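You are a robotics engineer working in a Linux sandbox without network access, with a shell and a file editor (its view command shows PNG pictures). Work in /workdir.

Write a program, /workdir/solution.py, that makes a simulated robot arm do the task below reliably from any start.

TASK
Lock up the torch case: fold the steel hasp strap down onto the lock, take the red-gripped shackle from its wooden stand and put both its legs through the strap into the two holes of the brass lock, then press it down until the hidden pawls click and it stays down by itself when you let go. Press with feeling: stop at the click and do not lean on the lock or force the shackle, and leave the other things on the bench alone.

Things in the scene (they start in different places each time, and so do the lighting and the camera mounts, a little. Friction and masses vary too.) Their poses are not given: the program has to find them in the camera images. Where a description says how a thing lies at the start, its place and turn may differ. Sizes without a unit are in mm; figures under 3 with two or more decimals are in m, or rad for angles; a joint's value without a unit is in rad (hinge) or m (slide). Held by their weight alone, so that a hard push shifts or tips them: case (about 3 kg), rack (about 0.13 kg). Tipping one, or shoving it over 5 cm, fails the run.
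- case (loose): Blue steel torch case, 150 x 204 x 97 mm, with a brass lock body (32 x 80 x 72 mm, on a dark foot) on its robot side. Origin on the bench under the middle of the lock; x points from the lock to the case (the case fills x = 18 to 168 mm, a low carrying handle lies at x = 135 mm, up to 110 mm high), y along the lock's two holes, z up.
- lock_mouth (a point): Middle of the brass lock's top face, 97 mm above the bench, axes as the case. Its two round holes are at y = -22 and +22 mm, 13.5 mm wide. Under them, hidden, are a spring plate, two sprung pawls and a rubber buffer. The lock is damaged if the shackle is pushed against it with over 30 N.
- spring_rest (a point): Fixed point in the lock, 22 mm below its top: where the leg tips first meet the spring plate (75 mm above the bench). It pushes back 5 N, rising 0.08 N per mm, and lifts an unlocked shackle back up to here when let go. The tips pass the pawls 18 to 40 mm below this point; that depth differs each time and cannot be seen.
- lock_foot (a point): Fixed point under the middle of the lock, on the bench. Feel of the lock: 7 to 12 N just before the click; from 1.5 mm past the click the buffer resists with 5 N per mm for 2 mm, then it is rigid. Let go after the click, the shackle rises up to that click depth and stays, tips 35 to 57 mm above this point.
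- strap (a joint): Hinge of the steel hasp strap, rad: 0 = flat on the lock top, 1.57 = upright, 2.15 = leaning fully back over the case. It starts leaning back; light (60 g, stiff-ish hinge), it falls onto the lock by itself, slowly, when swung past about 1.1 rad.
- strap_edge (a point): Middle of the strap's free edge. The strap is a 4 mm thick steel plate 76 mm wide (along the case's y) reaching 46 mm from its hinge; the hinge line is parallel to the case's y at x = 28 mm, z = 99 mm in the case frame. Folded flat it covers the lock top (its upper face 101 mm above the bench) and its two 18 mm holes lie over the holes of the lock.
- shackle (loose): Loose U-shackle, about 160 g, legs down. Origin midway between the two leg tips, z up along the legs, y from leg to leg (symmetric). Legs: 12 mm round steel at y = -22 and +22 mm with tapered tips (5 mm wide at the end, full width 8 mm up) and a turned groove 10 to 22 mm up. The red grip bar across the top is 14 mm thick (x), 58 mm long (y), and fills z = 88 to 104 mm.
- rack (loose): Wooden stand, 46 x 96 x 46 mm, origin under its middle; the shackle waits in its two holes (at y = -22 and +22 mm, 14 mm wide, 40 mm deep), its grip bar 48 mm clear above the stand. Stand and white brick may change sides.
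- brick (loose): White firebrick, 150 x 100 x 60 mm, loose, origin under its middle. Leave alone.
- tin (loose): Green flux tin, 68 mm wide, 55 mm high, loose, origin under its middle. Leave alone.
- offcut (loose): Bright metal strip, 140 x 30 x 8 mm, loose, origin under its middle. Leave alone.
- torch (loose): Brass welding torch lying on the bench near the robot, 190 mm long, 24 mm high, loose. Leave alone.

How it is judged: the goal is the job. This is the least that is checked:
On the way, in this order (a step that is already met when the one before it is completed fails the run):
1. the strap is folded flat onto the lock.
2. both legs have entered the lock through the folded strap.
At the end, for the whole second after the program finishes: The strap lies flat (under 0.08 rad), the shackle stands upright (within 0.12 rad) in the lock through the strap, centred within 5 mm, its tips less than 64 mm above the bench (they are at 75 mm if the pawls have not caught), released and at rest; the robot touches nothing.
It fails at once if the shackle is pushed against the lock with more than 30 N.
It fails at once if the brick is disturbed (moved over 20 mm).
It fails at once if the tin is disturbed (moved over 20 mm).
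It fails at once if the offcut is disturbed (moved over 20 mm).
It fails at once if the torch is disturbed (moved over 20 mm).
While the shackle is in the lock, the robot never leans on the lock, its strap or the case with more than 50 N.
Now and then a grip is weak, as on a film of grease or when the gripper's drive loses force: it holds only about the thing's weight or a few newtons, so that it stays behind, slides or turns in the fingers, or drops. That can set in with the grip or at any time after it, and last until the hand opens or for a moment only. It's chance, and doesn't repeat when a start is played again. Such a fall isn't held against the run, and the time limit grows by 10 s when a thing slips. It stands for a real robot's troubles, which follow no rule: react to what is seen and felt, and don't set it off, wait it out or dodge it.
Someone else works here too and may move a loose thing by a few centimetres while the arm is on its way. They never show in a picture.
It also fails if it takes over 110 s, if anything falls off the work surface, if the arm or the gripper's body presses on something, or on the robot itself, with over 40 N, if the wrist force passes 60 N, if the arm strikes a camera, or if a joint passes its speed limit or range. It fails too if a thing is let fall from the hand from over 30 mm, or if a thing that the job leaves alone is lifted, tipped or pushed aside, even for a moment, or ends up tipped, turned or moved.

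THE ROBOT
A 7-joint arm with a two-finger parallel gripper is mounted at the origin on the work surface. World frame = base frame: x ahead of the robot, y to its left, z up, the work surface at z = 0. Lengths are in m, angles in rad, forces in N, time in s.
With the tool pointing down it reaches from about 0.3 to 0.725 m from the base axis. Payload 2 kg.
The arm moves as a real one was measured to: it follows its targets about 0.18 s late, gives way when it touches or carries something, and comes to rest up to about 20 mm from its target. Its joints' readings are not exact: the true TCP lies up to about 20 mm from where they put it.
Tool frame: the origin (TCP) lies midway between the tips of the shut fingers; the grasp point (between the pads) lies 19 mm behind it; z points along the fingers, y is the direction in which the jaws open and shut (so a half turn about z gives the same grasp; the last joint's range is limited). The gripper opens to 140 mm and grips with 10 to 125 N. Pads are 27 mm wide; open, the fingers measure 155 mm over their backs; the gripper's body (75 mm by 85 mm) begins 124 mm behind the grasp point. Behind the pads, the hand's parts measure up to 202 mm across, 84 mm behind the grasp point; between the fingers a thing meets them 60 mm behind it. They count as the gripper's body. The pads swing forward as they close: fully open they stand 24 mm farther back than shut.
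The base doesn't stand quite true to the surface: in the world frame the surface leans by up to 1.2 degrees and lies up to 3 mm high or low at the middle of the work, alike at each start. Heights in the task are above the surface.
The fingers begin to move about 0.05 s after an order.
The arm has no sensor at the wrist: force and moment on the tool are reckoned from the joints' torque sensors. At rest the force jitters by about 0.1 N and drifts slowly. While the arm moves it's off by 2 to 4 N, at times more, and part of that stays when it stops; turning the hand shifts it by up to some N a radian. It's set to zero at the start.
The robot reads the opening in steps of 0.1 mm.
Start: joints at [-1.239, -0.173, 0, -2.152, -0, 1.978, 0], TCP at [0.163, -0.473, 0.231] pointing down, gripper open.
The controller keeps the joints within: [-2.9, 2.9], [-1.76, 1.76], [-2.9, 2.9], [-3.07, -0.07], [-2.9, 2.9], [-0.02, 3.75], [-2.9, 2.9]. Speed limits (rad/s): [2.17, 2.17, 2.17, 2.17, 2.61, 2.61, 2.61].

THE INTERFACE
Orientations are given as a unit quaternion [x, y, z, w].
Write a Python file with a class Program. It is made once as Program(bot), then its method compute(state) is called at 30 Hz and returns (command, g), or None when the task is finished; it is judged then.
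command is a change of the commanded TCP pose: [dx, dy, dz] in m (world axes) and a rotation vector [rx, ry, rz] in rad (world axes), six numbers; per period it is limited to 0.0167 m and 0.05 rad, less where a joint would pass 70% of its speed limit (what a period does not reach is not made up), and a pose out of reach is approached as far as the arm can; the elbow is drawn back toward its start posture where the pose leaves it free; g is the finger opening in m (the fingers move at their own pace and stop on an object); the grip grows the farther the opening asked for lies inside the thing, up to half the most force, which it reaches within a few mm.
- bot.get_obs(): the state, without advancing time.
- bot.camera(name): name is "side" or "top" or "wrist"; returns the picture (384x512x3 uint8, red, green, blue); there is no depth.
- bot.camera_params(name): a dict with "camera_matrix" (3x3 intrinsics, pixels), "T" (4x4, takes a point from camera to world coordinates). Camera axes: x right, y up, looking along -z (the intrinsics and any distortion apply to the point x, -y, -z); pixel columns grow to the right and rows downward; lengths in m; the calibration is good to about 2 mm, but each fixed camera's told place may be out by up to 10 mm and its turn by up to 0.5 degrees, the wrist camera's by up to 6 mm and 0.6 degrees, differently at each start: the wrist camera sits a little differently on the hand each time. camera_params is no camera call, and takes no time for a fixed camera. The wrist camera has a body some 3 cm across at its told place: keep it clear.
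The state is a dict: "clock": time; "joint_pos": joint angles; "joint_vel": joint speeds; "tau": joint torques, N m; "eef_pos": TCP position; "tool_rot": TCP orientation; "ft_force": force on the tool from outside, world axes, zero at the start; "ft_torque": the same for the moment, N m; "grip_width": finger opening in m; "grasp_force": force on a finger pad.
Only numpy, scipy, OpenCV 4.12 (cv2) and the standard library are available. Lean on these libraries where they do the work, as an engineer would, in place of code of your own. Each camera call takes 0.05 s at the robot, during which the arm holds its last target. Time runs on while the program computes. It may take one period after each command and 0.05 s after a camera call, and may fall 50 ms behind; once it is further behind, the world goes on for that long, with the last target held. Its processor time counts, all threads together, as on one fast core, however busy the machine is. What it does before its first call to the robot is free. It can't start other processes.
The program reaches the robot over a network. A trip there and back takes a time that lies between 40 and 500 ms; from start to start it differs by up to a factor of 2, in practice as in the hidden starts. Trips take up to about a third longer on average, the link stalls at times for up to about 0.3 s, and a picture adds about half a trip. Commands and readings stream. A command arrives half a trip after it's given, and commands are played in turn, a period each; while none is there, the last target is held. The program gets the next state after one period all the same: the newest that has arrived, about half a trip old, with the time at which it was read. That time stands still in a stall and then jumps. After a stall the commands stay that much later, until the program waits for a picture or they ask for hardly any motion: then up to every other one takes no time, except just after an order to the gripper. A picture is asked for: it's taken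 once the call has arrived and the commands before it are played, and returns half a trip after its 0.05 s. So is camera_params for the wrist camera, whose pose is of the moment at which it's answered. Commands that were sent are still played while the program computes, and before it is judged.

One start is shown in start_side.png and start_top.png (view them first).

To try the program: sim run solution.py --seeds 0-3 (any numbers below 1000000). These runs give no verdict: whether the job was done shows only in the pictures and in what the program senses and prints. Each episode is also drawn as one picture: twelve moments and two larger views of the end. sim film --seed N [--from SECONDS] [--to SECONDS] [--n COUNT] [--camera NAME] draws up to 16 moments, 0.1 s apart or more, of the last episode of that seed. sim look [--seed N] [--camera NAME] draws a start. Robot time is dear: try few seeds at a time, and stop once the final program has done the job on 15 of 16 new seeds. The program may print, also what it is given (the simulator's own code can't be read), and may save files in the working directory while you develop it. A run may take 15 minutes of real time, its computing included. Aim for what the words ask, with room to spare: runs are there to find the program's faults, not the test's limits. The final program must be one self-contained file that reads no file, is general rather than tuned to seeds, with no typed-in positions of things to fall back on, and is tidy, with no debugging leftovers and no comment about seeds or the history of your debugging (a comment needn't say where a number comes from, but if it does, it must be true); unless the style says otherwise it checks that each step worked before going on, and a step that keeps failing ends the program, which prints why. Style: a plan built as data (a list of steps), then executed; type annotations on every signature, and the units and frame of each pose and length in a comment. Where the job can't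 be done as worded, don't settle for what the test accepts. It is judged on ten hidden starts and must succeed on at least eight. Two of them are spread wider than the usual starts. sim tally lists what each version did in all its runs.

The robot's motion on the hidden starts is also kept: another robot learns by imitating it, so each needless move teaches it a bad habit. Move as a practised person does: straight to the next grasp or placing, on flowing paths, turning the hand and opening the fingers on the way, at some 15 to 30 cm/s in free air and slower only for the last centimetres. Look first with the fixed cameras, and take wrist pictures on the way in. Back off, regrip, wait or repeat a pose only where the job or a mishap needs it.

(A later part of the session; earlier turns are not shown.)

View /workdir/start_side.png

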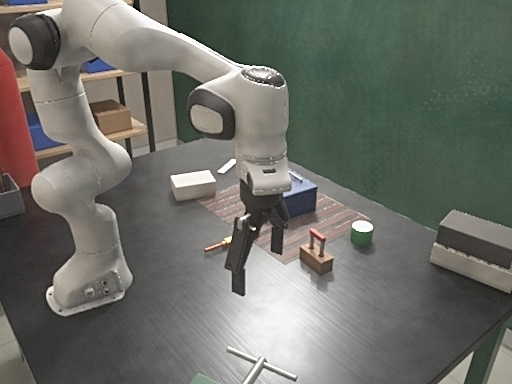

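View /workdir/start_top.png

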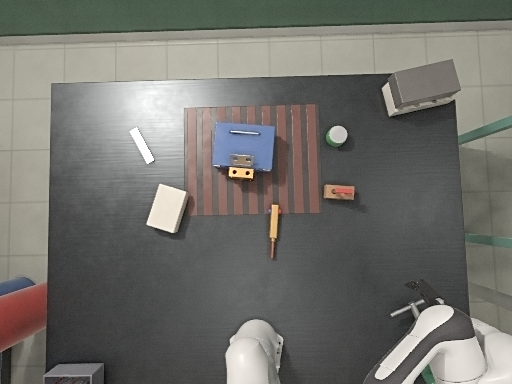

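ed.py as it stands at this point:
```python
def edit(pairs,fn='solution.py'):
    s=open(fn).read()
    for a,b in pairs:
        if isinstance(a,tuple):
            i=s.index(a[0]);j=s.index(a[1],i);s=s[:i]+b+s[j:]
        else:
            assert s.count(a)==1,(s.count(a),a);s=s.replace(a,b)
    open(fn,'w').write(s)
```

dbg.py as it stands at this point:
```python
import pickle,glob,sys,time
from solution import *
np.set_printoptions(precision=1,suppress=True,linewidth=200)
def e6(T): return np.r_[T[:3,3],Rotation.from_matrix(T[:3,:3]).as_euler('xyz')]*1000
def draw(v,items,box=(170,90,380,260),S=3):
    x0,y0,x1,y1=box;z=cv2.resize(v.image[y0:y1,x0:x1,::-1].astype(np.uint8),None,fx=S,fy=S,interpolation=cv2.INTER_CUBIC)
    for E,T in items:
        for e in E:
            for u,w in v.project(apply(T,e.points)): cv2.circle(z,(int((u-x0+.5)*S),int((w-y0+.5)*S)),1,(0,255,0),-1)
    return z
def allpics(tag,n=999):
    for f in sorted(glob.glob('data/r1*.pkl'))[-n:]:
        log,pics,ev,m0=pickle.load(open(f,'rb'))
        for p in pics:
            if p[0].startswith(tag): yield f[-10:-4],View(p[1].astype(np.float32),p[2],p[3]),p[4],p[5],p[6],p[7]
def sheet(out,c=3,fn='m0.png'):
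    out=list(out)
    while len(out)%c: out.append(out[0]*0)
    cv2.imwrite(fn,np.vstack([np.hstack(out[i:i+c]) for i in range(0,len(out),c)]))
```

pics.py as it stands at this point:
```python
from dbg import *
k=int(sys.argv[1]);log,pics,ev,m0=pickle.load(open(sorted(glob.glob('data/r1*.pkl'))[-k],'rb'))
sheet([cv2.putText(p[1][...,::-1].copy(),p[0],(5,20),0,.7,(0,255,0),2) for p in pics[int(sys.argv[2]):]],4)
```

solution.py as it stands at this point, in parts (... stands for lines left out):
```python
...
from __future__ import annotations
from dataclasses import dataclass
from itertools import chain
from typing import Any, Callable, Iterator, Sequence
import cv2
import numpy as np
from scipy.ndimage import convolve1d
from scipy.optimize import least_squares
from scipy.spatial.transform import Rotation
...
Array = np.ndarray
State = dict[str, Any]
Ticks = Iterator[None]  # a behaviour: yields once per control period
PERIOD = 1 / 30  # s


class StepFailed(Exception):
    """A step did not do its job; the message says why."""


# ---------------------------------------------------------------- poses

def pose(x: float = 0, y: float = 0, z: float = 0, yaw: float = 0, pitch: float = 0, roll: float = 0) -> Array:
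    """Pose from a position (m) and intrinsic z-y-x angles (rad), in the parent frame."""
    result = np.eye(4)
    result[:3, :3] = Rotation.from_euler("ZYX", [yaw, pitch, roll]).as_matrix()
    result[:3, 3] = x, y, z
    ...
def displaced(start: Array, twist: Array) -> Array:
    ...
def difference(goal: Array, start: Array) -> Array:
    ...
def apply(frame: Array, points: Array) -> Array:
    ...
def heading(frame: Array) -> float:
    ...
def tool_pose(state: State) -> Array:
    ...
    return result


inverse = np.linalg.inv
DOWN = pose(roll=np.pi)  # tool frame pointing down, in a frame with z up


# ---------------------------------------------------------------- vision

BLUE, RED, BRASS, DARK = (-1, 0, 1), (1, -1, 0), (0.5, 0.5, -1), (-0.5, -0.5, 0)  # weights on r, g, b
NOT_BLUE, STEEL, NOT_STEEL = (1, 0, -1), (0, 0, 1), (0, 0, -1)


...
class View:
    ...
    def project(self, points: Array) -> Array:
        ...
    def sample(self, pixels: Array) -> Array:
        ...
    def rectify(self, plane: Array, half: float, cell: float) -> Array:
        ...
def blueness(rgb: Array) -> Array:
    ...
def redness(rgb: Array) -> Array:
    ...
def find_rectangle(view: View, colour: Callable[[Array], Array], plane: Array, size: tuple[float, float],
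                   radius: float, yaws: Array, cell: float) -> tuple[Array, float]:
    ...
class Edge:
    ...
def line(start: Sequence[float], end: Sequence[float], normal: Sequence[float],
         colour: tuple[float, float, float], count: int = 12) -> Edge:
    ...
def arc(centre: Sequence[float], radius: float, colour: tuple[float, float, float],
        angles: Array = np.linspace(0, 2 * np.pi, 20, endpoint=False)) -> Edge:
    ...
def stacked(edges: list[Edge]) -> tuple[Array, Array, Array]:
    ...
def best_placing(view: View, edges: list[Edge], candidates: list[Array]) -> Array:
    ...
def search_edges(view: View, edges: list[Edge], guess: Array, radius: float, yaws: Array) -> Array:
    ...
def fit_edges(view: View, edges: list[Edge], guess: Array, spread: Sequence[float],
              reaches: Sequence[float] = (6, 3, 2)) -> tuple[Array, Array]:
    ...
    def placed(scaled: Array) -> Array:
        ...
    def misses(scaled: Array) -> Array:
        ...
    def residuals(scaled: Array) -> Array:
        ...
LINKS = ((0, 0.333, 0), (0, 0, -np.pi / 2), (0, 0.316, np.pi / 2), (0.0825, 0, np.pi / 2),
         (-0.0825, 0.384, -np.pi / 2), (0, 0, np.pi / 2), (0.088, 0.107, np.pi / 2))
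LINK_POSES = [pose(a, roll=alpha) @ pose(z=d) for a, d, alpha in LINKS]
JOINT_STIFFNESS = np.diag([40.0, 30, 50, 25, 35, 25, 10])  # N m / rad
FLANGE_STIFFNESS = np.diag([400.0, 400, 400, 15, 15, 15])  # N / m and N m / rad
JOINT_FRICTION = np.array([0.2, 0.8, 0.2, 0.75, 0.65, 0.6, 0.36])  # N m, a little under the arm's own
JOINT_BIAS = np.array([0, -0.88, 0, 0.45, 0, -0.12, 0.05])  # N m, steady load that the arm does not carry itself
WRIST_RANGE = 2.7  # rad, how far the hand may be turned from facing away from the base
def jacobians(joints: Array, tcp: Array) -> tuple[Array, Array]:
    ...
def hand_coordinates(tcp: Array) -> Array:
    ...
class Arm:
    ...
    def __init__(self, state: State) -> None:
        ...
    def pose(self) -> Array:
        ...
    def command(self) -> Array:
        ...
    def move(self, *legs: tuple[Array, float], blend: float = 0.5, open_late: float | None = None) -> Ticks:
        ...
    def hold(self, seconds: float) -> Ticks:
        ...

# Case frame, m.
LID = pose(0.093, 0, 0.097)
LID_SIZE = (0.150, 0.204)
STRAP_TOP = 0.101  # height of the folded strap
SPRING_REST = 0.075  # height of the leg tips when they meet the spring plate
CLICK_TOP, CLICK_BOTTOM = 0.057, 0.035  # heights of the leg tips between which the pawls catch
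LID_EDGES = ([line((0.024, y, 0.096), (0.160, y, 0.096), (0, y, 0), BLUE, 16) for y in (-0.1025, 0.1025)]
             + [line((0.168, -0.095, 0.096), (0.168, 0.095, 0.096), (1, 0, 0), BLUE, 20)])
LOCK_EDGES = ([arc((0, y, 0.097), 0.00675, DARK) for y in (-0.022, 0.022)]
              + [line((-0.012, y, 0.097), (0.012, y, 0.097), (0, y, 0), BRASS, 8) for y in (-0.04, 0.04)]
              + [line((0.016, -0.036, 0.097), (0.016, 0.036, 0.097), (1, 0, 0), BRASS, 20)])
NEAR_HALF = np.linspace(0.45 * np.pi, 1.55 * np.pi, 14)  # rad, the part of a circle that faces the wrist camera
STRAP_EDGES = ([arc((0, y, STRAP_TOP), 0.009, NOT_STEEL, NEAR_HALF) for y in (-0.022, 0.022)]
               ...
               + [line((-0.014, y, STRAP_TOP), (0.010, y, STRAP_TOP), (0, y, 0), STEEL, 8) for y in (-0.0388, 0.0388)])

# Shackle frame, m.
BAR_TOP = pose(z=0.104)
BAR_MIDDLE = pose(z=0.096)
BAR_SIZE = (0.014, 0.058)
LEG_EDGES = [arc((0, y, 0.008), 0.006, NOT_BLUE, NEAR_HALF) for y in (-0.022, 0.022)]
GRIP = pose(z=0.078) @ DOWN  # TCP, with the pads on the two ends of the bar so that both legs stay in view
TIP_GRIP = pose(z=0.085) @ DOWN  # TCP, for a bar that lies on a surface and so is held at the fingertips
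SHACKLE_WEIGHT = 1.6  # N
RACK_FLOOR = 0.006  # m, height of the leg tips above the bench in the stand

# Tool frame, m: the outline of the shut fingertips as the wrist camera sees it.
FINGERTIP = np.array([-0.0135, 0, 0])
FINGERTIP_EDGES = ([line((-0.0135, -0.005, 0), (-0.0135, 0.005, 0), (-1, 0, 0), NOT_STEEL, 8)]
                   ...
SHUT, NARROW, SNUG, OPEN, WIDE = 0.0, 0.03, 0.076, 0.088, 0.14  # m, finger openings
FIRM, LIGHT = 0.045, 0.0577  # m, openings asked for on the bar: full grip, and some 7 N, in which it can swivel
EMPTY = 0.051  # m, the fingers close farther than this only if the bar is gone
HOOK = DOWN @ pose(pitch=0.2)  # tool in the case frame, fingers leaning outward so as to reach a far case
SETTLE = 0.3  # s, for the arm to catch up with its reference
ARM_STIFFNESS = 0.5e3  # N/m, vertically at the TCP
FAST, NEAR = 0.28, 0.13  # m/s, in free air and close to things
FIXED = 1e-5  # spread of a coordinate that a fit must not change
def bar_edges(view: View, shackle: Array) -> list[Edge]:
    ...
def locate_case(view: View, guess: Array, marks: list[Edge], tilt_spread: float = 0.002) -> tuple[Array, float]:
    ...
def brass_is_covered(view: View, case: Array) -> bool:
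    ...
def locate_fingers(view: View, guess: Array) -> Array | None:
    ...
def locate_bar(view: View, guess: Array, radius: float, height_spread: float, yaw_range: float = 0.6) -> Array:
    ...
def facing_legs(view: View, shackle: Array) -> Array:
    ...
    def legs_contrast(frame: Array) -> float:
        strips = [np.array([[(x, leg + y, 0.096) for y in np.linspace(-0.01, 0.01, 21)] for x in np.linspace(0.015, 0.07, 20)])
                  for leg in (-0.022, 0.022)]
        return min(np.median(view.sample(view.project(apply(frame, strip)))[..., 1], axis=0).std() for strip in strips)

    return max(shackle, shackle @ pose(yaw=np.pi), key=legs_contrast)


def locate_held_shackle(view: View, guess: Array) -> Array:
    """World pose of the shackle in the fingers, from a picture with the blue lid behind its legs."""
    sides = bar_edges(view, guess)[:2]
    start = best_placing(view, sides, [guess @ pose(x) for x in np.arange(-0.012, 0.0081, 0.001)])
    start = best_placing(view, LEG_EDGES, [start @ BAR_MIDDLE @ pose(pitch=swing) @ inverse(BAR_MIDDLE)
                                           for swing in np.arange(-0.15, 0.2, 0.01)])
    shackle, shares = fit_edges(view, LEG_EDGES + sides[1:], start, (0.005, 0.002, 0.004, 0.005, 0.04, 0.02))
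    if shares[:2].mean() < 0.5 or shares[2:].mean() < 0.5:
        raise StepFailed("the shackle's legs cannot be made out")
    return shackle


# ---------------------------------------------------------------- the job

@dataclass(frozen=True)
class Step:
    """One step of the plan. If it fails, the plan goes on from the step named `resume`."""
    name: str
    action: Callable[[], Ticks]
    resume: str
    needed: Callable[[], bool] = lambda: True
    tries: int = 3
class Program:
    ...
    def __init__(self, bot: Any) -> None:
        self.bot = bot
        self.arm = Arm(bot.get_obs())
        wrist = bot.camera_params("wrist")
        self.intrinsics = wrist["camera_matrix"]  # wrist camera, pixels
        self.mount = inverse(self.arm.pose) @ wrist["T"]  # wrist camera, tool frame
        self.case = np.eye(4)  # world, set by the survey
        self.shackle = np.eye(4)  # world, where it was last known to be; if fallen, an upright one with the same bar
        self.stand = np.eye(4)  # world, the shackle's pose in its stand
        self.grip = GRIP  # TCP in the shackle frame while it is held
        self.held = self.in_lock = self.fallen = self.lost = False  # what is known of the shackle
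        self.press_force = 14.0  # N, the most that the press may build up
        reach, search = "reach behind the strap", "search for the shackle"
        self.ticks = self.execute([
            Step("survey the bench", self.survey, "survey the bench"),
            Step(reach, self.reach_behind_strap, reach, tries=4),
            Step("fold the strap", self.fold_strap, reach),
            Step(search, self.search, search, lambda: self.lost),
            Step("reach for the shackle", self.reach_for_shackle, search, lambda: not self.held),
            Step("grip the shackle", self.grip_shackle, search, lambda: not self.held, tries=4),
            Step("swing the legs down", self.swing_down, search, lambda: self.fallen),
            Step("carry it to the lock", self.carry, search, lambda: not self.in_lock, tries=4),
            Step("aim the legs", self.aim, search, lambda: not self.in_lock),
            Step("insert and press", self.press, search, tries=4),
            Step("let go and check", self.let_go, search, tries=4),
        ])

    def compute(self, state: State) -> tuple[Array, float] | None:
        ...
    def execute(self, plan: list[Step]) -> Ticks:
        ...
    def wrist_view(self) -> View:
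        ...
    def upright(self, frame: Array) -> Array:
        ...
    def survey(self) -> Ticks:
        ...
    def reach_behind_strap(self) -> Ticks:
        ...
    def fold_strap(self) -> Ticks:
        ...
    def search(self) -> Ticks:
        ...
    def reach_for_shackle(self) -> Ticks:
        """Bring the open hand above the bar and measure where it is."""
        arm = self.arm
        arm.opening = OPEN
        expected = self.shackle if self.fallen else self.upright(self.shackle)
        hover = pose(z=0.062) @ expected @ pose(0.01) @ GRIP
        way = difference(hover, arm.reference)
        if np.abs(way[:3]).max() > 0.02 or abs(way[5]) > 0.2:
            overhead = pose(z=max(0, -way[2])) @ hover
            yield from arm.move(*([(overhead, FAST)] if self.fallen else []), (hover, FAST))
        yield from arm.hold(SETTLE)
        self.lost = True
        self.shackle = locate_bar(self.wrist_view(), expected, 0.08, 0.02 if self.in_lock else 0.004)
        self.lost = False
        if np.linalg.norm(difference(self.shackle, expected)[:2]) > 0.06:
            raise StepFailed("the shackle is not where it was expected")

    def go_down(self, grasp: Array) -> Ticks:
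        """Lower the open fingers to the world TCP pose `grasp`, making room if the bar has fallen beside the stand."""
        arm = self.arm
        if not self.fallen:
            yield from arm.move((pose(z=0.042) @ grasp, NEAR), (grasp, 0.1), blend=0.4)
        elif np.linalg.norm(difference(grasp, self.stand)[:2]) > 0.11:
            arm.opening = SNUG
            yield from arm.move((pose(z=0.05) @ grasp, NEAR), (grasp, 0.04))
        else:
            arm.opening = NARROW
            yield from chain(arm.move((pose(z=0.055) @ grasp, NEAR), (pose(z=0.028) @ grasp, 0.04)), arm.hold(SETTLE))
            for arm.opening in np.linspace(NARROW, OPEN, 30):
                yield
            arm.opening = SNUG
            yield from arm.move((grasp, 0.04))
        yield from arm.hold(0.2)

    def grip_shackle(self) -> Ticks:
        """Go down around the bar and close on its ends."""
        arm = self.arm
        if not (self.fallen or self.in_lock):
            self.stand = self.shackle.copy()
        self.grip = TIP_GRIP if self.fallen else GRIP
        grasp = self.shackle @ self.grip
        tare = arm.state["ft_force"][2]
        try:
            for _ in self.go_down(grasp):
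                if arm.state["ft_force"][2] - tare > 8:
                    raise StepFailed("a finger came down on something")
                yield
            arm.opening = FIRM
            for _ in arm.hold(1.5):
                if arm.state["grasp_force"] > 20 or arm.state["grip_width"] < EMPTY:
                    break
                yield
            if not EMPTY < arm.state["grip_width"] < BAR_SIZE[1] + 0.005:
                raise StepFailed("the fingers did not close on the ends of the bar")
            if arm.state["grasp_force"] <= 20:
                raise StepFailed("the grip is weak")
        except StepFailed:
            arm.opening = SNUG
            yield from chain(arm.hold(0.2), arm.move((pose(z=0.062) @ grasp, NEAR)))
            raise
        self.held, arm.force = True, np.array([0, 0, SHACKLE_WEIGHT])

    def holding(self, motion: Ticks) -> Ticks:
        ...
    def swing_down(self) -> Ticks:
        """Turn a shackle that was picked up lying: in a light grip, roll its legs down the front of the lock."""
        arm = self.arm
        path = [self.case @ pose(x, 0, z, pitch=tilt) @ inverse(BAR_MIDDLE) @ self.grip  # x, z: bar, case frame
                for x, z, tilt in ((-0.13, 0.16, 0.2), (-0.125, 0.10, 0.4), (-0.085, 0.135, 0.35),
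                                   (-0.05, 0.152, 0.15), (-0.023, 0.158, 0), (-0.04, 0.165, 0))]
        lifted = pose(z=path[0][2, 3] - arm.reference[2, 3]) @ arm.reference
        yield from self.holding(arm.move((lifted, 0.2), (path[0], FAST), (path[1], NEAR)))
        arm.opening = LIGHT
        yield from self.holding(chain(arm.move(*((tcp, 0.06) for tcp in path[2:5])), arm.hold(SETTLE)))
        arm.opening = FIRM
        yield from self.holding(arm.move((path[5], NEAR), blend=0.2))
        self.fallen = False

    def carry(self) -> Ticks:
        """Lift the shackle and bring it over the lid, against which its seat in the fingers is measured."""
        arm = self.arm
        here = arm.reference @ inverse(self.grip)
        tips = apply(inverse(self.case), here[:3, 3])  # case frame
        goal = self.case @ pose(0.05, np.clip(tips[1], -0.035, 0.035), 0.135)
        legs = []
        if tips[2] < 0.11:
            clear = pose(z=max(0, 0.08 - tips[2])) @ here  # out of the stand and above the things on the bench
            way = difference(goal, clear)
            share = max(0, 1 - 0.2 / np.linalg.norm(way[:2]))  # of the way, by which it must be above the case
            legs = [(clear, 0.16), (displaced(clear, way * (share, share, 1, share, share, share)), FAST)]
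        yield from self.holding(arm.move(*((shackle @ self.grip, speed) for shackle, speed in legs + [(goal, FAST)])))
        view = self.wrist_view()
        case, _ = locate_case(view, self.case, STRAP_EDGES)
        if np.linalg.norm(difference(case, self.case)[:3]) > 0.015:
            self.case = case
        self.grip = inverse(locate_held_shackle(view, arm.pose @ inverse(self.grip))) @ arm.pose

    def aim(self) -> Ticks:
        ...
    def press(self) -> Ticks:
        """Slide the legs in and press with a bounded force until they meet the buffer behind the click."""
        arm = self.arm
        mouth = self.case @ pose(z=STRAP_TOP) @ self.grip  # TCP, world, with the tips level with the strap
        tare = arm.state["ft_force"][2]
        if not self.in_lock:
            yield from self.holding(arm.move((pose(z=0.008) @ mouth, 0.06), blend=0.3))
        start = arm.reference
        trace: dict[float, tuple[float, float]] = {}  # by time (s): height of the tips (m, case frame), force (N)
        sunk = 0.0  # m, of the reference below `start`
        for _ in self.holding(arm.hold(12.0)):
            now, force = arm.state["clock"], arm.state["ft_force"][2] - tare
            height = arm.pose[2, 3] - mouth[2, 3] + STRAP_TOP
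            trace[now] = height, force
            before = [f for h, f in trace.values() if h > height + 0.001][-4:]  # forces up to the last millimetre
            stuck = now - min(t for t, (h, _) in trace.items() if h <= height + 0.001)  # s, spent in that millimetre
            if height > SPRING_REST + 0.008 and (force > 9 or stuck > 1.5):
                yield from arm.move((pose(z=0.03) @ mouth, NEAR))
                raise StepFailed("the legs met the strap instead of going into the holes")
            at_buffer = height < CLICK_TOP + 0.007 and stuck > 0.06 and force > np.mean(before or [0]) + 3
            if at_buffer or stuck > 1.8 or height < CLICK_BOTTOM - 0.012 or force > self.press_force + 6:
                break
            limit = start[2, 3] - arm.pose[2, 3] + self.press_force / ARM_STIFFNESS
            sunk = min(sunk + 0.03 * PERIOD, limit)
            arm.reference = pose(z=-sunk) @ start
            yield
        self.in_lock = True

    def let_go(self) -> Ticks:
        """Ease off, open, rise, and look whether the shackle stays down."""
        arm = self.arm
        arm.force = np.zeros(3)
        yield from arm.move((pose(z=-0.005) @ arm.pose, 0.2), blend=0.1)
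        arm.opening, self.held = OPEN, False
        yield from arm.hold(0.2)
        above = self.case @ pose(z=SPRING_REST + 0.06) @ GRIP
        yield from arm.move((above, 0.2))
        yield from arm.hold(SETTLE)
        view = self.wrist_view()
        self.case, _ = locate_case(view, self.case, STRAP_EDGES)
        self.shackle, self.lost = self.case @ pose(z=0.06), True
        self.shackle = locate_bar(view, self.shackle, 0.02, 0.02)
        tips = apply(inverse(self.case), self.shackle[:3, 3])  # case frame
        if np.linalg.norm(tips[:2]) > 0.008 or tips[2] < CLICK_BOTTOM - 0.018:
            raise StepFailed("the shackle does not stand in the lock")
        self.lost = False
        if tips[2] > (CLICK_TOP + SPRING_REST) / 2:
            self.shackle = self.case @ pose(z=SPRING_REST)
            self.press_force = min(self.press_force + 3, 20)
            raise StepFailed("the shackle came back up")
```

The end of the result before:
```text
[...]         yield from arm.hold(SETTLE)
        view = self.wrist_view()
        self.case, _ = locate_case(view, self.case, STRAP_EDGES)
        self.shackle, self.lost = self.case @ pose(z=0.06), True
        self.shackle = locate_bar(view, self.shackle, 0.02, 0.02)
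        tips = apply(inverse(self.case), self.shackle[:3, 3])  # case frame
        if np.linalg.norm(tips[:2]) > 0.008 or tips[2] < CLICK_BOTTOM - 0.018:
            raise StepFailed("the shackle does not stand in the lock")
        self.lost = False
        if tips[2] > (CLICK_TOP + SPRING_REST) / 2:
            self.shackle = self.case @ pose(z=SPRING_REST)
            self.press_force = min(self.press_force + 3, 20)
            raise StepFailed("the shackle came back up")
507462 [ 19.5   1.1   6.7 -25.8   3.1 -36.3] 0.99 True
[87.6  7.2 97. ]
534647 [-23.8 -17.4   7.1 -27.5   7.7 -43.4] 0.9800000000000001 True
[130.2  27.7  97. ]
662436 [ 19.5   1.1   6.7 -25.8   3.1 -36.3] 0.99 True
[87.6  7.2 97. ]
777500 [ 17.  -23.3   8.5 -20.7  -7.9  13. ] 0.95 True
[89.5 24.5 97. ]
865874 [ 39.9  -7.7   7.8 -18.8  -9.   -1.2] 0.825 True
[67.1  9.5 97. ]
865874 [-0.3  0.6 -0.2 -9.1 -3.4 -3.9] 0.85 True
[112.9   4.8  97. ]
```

```bash
cd /workdir; python3 - <<'E'
from ed import edit
edit([
("GRIP = pose(z=0.078)","GRIP = pose(z=0.081)"),
("TIP_GRIP = pose(z=0.085)","TIP_GRIP = pose(z=0.085)"),
("hover = pose(z=0.062) @","hover = pose(z=0.06) @"),
("arm.move((pose(z=0.042) @ grasp","arm.move((pose(z=0.04) @ grasp"),
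("arm.move((pose(z=0.062) @ grasp","arm.move((pose(z=0.06) @ grasp"),
("LID_EDGES = (","SPRING_PRELOAD, SPRING_RATE = 5.0, 80.0  # N and N/m\nLID_EDGES = ("),
(('@dataclass(frozen=True)\nclass Step','@dataclass(frozen=True)\nclass Step'),'''class Feel:
    """What the hand has felt on its way down. Heights are the leg tips' (m, case frame), forces upward (N)."""

    def __init__(self, free: float) -> None:
        self.free = free  # force reading with nothing under the legs
        self.contact: float | None = None  # height at which the spring plate was felt
        self.readings: dict[float, tuple[float, float]] = {}  # height and force by time (s)
        self.push = self.jump = self.depth = self.stuck = 0.0

    def add(self, now: float, height: float, force: float) -> None:
        """Take in a reading and update what follows from it."""
        self.readings[now] = height, force
        times, (heights, forces) = np.array(list(self.readings)), np.array(list(self.readings.values())).T
        gliding = forces[(heights > SPRING_REST + 0.009) & (heights < STRAP_TOP - 0.004)]
        if height < SPRING_REST + 0.009 and len(gliding) > 3:
            self.free = np.median(gliding)
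        earlier = heights > height + 0.001
        self.push = forces[-4:].mean() - self.free  # N, against the legs
        self.jump = force - (forces[earlier][-4:].mean() if earlier.any() else self.free)  # N, in the last millimetre
        self.stuck = now - times[~earlier][0]  # s, spent in that millimetre
        if self.contact is None and abs(height - SPRING_REST) < 0.008 and self.jump > 2.5:
            self.contact = height
        self.depth = (self.contact or SPRING_REST) - height  # m, past the spring plate's rest

    def blocked(self) -> bool:
        """The legs rest on something above the spring plate."""
        return self.depth < -0.01 and (self.push > 9 or self.stuck > 1.5)

    def at_buffer(self) -> bool:
        """The legs have met the stiff buffer that lies just behind the click."""
        return self.depth > 0.015 and self.stuck > 0.06 and self.jump > 3

    def sliding(self) -> bool:
        """The spring's force is missing, so the bar must be sliding up between the fingers."""
        return self.depth > 0.012 and self.push < SPRING_PRELOAD + SPRING_RATE * self.depth - 2.7


'''),
(('        tare = arm.state["ft_force"][2]\n        if not self.in_lock','        self.in_lock = True\n'),'''        feel = Feel(arm.state["ft_force"][2] - self.in_lock * SHACKLE_WEIGHT)
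        if not self.in_lock:
            yield from self.holding(arm.move((pose(z=0.008) @ mouth, 0.06), blend=0.3))
        for _ in self.holding(arm.hold(12.0)):
            feel.add(arm.state["clock"], arm.pose[2, 3] - mouth[2, 3] + STRAP_TOP, arm.state["ft_force"][2])
            if feel.blocked():
                yield from arm.move((pose(z=0.03) @ mouth, NEAR))
                raise StepFailed("the legs met the strap instead of going into the holes")
            if feel.at_buffer() or feel.sliding() or feel.stuck > 1.8 or feel.push > self.press_force + 5:
                break
            # The arm is a soft spring: how far the reference runs ahead of the hand bounds the force, and,
            # should the grip give way, how far the hand can sink.
            room = SPRING_REST - CLICK_BOTTOM + 0.006 - feel.depth  # m, of travel that the lock can have left
            ahead = min(self.press_force / ARM_STIFFNESS, max(feel.push, 0) / ARM_STIFFNESS + room)  # m
            step = min(0.03 * PERIOD, arm.reference[2, 3] - arm.pose[2, 3] + ahead)  # m
            arm.reference = pose(z=-step) @ arm.reference
            yield
'''),
("        self.press_force = 14.0","        self.swing_tilt = 0.4  # rad, of the hand as it puts a fallen shackle's legs to the lock\n        self.press_force = 14.0"),
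(("        path = [self.case @ pose(x, 0, z, pitch=tilt)","        lifted ="),'''        bar_path = ((-0.13, 0.16, 0.5), (-0.13, 0.10, 1), (-0.085, 0.135, 0.9), (-0.05, 0.152, 0.4),
                    (-0.023, 0.158, 0), (-0.04, 0.165, 0))  # x and z (m, case frame), share of the tilt
        path = [self.case @ pose(x, 0, z, pitch=share * self.swing_tilt) @ inverse(BAR_MIDDLE) @ self.grip
                for x, z, share in bar_path]
'''),
("        self.fallen = False\n\n    def carry","\n    def carry"),
('''        self.grip = inverse(locate_held_shackle(view, arm.pose @ inverse(self.grip))) @ arm.pose
''','''        self.swing_tilt = 0.85  # should the legs still not hang down, they need a steeper start
        self.grip = inverse(locate_held_shackle(view, arm.pose @ inverse(self.grip))) @ arm.pose
        self.fallen = False
'''),
("        self.grip = TIP_GRIP if self.fallen else GRIP\n","        self.grip = TIP_GRIP if self.fallen else GRIP\n"),
("        self.swing_tilt = 0.85  # should the legs still not hang down, they need a steeper start\n",""),
('''        yield from self.holding(arm.move((path[5], NEAR), blend=0.2))
''','''        yield from self.holding(arm.move((path[5], NEAR), blend=0.2))
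        self.swing_tilt = 0.85  # should the legs still not hang down, they need a steeper start
'''),
])
E
cat > t13.py <<'E'
from dbg import *
for f in sorted(glob.glob('data/r1*.pkl')):
    log,pics,ev,m0=pickle.load(open(f,'rb'));E={e[0]:e for e in ev}
    if 'aim the legs' not in E: continue
    c=E['aim the legs'][2];g=E['aim the legs'][4];m=c@pose(z=STRAP_TOP)@g
    i=[l[3] for l in log].index('insert and press');fe=Feel(log[i][0]['ft_force'][2]);mg=9;pk=0;mj=0
    for st,*_ in log[i+15:]:
        fe.add(st['clock'],st['eef_pos'][2]-m[2,3]+STRAP_TOP,st['ft_force'][2])
        if fe.at_buffer() or fe.blocked(): break
        if fe.depth>.012: mg=min(mg,fe.push-(5+80*fe.depth-2.7));pk=max(pk,fe.push)
    print(f[-10:-4],'contact',fe.contact and round(fe.contact*1e3,1),'depth',round(fe.depth*1e3,1),'buffer',fe.at_buffer(),'slide margin',round(mg,1),'pk',round(pk,1),'deepest later',round((st['eef_pos'][2]-min(l[0]['eef_pos'][2] for l in log[i:] if l[0]['grip_width']<.056))*1e3,1))
E
python3 t13.py
```

```text
654746 contact 70.2 depth 35.8 buffer True slide margin 3.6 pk 11.7 deepest later 0.5
657447 contact 68.3 depth 32.6 buffer True slide margin 1.2 pk 8.6 deepest later 0.9
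661604 contact 68.1 depth 25.4 buffer True slide margin 1.8 pk 8.0 deepest later 0.7
917562 contact 76.7 depth 33.6 buffer True slide margin 2.4 pk 11.0 deepest later 0.4
934015 contact 74.2 depth 23.6 buffer True slide margin 3.2 pk 11.0 deepest later 0.7
940828 contact 78.5 depth 23.4 buffer True slide margin 1.9 pk 10.5 deepest later 0.4
960577 contact 74.9 depth 35.6 buffer True slide margin 3.8 pk 11.4 deepest later 0.8
970640 contact 73.6 depth 25.7 buffer True slide margin 2.0 pk 10.3 deepest later 0.0
534647 contact 81.2 depth 28.5 buffer True slide margin 0.9 pk 8.6 deepest later 0.9
777500 contact 74.6 depth 26.6 buffer True slide margin 4.0 pk 10.5 deepest later 1.1
```

```bash
cd /workdir; python3 - <<'E'
from ed import edit
edit([
("abs(height - SPRING_REST) < 0.008","abs(height - SPRING_REST) < 0.009"),
("""        lifted = pose(z=path[0][2, 3] - arm.reference[2, 3]) @ arm.reference
        yield from self.holding(arm.move((lifted, 0.2), (path[0], FAST), (path[1], NEAR)))
""","""        rise = path[0][2, 3] - arm.reference[2, 3]  # m
        yield from self.holding(arm.move((pose(z=max(0, rise)) @ arm.reference, 0.2),
                                         (pose(z=max(0, -rise)) @ path[0], FAST), (path[1], NEAR)))
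"""),
("((-0.13, 0.16, 0.5),","((-0.13, 0.17, 0.5),"),
(("def locate_held_shackle","# ------------------------------"),'''def locate_held_shackle(view: View, guess: Array) -> tuple[Array, bool]:
    """World pose of the shackle in the fingers, near `guess`, and whether its legs were made out against the lid.

    If they were not, the pose rests on the bar alone."""
    sides = bar_edges(view, guess)[:2]
    by_bar = best_placing(view, sides, [guess @ pose(x) for x in np.arange(-0.012, 0.0081, 0.001)])
    start = best_placing(view, LEG_EDGES, [by_bar @ BAR_MIDDLE @ pose(pitch=swing) @ inverse(BAR_MIDDLE)
                                           for swing in np.arange(-0.15, 0.2, 0.01)])
    shackle, shares = fit_edges(view, LEG_EDGES + sides[1:], start, (0.005, 0.002, 0.004, 0.005, 0.04, 0.02))
    seen = shares[:2].mean() > 0.5 and shares[2] > 0.5
    return (shackle if seen else by_bar), seen


'''),
('''        self.grip = inverse(locate_held_shackle(view, arm.pose @ inverse(self.grip))) @ arm.pose
        self.fallen = False
''','''        shackle, legs_seen = locate_held_shackle(view, arm.pose @ inverse(self.grip))
        if self.fallen and not legs_seen:
            raise StepFailed("the legs do not hang down")
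        self.grip, self.fallen = inverse(shackle) @ arm.pose, False
'''),
("        self.in_lock = True\n","        self.in_lock, self.clicked = True, feel.at_buffer()\n"),
("self.fallen = self.lost = False","self.fallen = self.lost = self.clicked = False"),
("if tips[2] > (CLICK_TOP + SPRING_REST) / 2:","if tips[2] > CLICK_TOP + (0.009 if self.clicked else 0.002):"),
("expected, 0.08, 0.02 if self.in_lock else 0.004)","expected, 0.08, 0.004)"),
("above = self.case @ pose(z=SPRING_REST + 0.06) @ GRIP","above = self.case @ pose(0.005, 0, SPRING_REST + 0.06) @ GRIP"),
])
E
go(){ (cat solution.py dev_tail.py inj_tail.py; echo "FAULT=$1") > dev$2.py; sim run dev$2.py --seeds $2 | grep -v drawn; }
go "('insert and press',.8,.05802,20)" 14; go "('insert and press',.8,.05796,20)" 7; go "('aim the legs',0,.062,.2)" 16; go "('carry it to the lock',1.0,.062,.2)" 17; python3 rep.py 4; cat > t14.py <<'E'
from dbg import *
for f in sorted(glob.glob('data/r1*.pkl'))[-4:-2]:
    log,pics,ev,m0=pickle.load(open(f,'rb'));e=[e for e in ev if e[0]=='aim the legs'][0];m=e[2]@pose(z=STRAP_TOP)@e[4]
    t=[e[1] for e in ev if e[0]=='insert and press'][0]
    print('lowest nominal tip height in first press',min(l[0]['eef_pos'][2]-m[2,3]+.101 for l in log if e[1]<l[0]['clock']<t+1.5))
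E
python3 t14.py
```

View /workdir/m0.png

```text
seed 14: ran (71.63 s, 0.65 s of it while the program computed)
  peaks (forces smoothed over 0.04 s; joint_speed as a share of its limit): {'wrist_N': 20.4, 'joint_speed': 0.53}
  printed:
    20.7 s: 'let go and check' failed: the shackle does not stand in the lock
    30.9 s: 'swing the legs down' failed: the shackle has slipped out of the fingers
    50.7 s: 'carry it to the lock' failed: the shackle has slipped out of the fingers
    57.2 s: 'carry it to the lock' failed: the shackle has slipped out of the fingers
    64.3 s: 'aim the legs' failed: the lock is not where it was expected
    67.3 s: 'aim the legs' failed: the lock is not where it was expected
    70.1 s: 'aim the legs' failed: the strap's holes cannot be made out
    Giving up: 'aim the legs' failed 3 times.
    /workdir/data/r1799219329277.pkl
1 run
seed 7: ran (43.28 s, 0.51 s of it while the program computed)
  peaks (forces smoothed over 0.04 s; joint_speed as a share of its limit): {'wrist_N': 23.02, 'joint_speed': 0.45}
  printed:
    22.1 s: 'let go and check' failed: the shackle came back up
    28.6 s: 'let go and check' failed: the shackle came back up
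    35.4 s: 'let go and check' failed: the shackle came back up
    41.7 s: 'let go and check' failed: the shackle came back up
    Giving up: 'let go and check' failed 4 times.
    /workdir/data/r1799219479232.pkl
1 run
seed 16: ran (31.17 s, 0.61 s of it while the program computed)
  peaks (forces smoothed over 0.04 s; joint_speed as a share of its limit): {'wrist_N': 5.28, 'joint_speed': 0.5}; upsets: ['case was moved 20 mm at 2.9 s']
  printed:
    4.3 s: 'reach behind the strap' failed: the fingertips cannot be made out against the lid
    16.0 s: 'aim the legs' failed: the shackle has slipped out of the fingers
    29.6 s: the case is locked.
    /workdir/data/r1799219542727.pkl
1 run
seed 17: ran (63.46 s, 0.57 s of it while the program computed)
  peaks (forces smoothed over 0.04 s; joint_speed as a share of its limit): {'wrist_N': 14.78, 'joint_speed': 0.57}
  printed:
    14.9 s: 'carry it to the lock' failed: the shackle has slipped out of the fingers
    26.6 s: 'grip the shackle' failed: the fingers did not close on the ends of the bar
    37.9 s: 'carry it to the lock' failed: the shackle has slipped out of the fingers
    61.8 s: the case is locked.
    /workdir/data/r1799219665119.pkl
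1 run
data/r1799219329277.pkl [0.7, 4.5, 7.0, 9.4, 11.2, 13.8, 15.4, 18.6, 22.5, 27.2, 29.9, 35.1, 39.9, 42.6, 50.7, 52.7, 54.5, 56.3, 59.0, 60.7, 62.6, 65.8, 68.6]
  mount [-4.5  1.1] top err [ 12.7 -33.6   6.6] bar err [ -11.4 -328.7   75.4]
  case [ 632.  -109.5    6.4  -38.5    7.   192.1] vs P1 [-0.9 -1.3 -0.2 -0.6  0.  -9.8] inhand [-3.  -0.5  0.8  0.2  2.8 -1.7]
  tip@103 [  0.2  -1.5 102.5   1.1   5.1   1. ] @82 [ 11.5   2.   81.9  -2.1 -29.    1.6] spring z 87.0 end z 74.9 F 2.5 Fmax 12.9
  missing 'let go and check'
data/r1799219479232.pkl [0.7, 4.9, 7.5, 10.0, 12.1, 15.1, 16.9, 19.9, 23.1, 24.9, 26.4, 29.5, 31.3, 33.1, 36.3, 38.1, 39.4]
  mount [-3.4 -1.5] top err [18.9 -6.6  4. ] bar err [231.8 252.8  72.2]
  case [ 650.3   66.3    6.5  -27.5  -10.9 -181.9] vs P1 [ -1.    0.4   2.5  -0.   -0.2 -22. ] inhand [  3.2  -0.2   1.7  -0.  -36.9   1.6]
  tip@103 [  1.8  -0.2 102.2  -0.9   2.    3.9] @82 [ 0.1 -0.3 81.6 -4.4 -2.9  5.1] spring z 74.6 end z 59.5 F 3.9 Fmax 23.9
  missing 'let go and check'
data/r1799219542727.pkl [0.6, 5.8, 8.4, 10.9, 12.7, 15.4, 17.6, 19.4, 21.2, 23.1, 24.7, 27.5, 29.6]
  mount [-6.4 -0.4] top err [32.6 -9.9  6.1] bar err [74.  66.7 21.3]
  case [ 609.4  -57.9    8.7  -27.5  -11.5 -105.2] vs P1 [ 0.5 -1.3  2.6 -0.2  0.9 -0.8] inhand [ 1.  0.  0. -0.  0. -0.]
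  tip@103 [ -0.7   0.5 103.   -0.9   4.   -3.7] @82 [-2.1  1.6 80.9  0.1  3.7 -2.2] spring z 104.0 end z 63.3 F 0.3 Fmax 3.4
  final [ -3.2   7.   23.1  -0.    0.  -52.7]
data/r1799219665119.pkl [1.0, 5.1, 8.1, 11.2, 13.1, 17.4, 22.5, 27.6, 30.4, 37.6, 40.0, 42.9, 45.7, 51.4, 53.5, 55.3, 59.3, 61.8]
  mount [ 0.3 -0.9] top err [ 17.6 -23.8   7.9] bar err [  82.6 -366.5  -79.9]
  case [ 614.3  -44.7    9.3  -26.4   -2.5 -100.1] vs P1 [-0.5 -2.3  1.3 -0.9 -0.2 -2.9] inhand [ -5.2   0.5  -6.1   0.1 -34.3  -0.9]
  tip@103 [  0.1  -1.5 102.2  -1.4   5.1   2.4] @82 [ 1.1 -0.3 81.9 -0.4 -4.7  3.5] spring z 83.6 end z 55.2 F 11.1 Fmax 16.4
  final [ 0.5  0.2 50.   0.  -0.  13. ]
lowest nominal tip height in first press 0.05460738211563429
lowest nominal tip height in first press 0.048313782266847044
```

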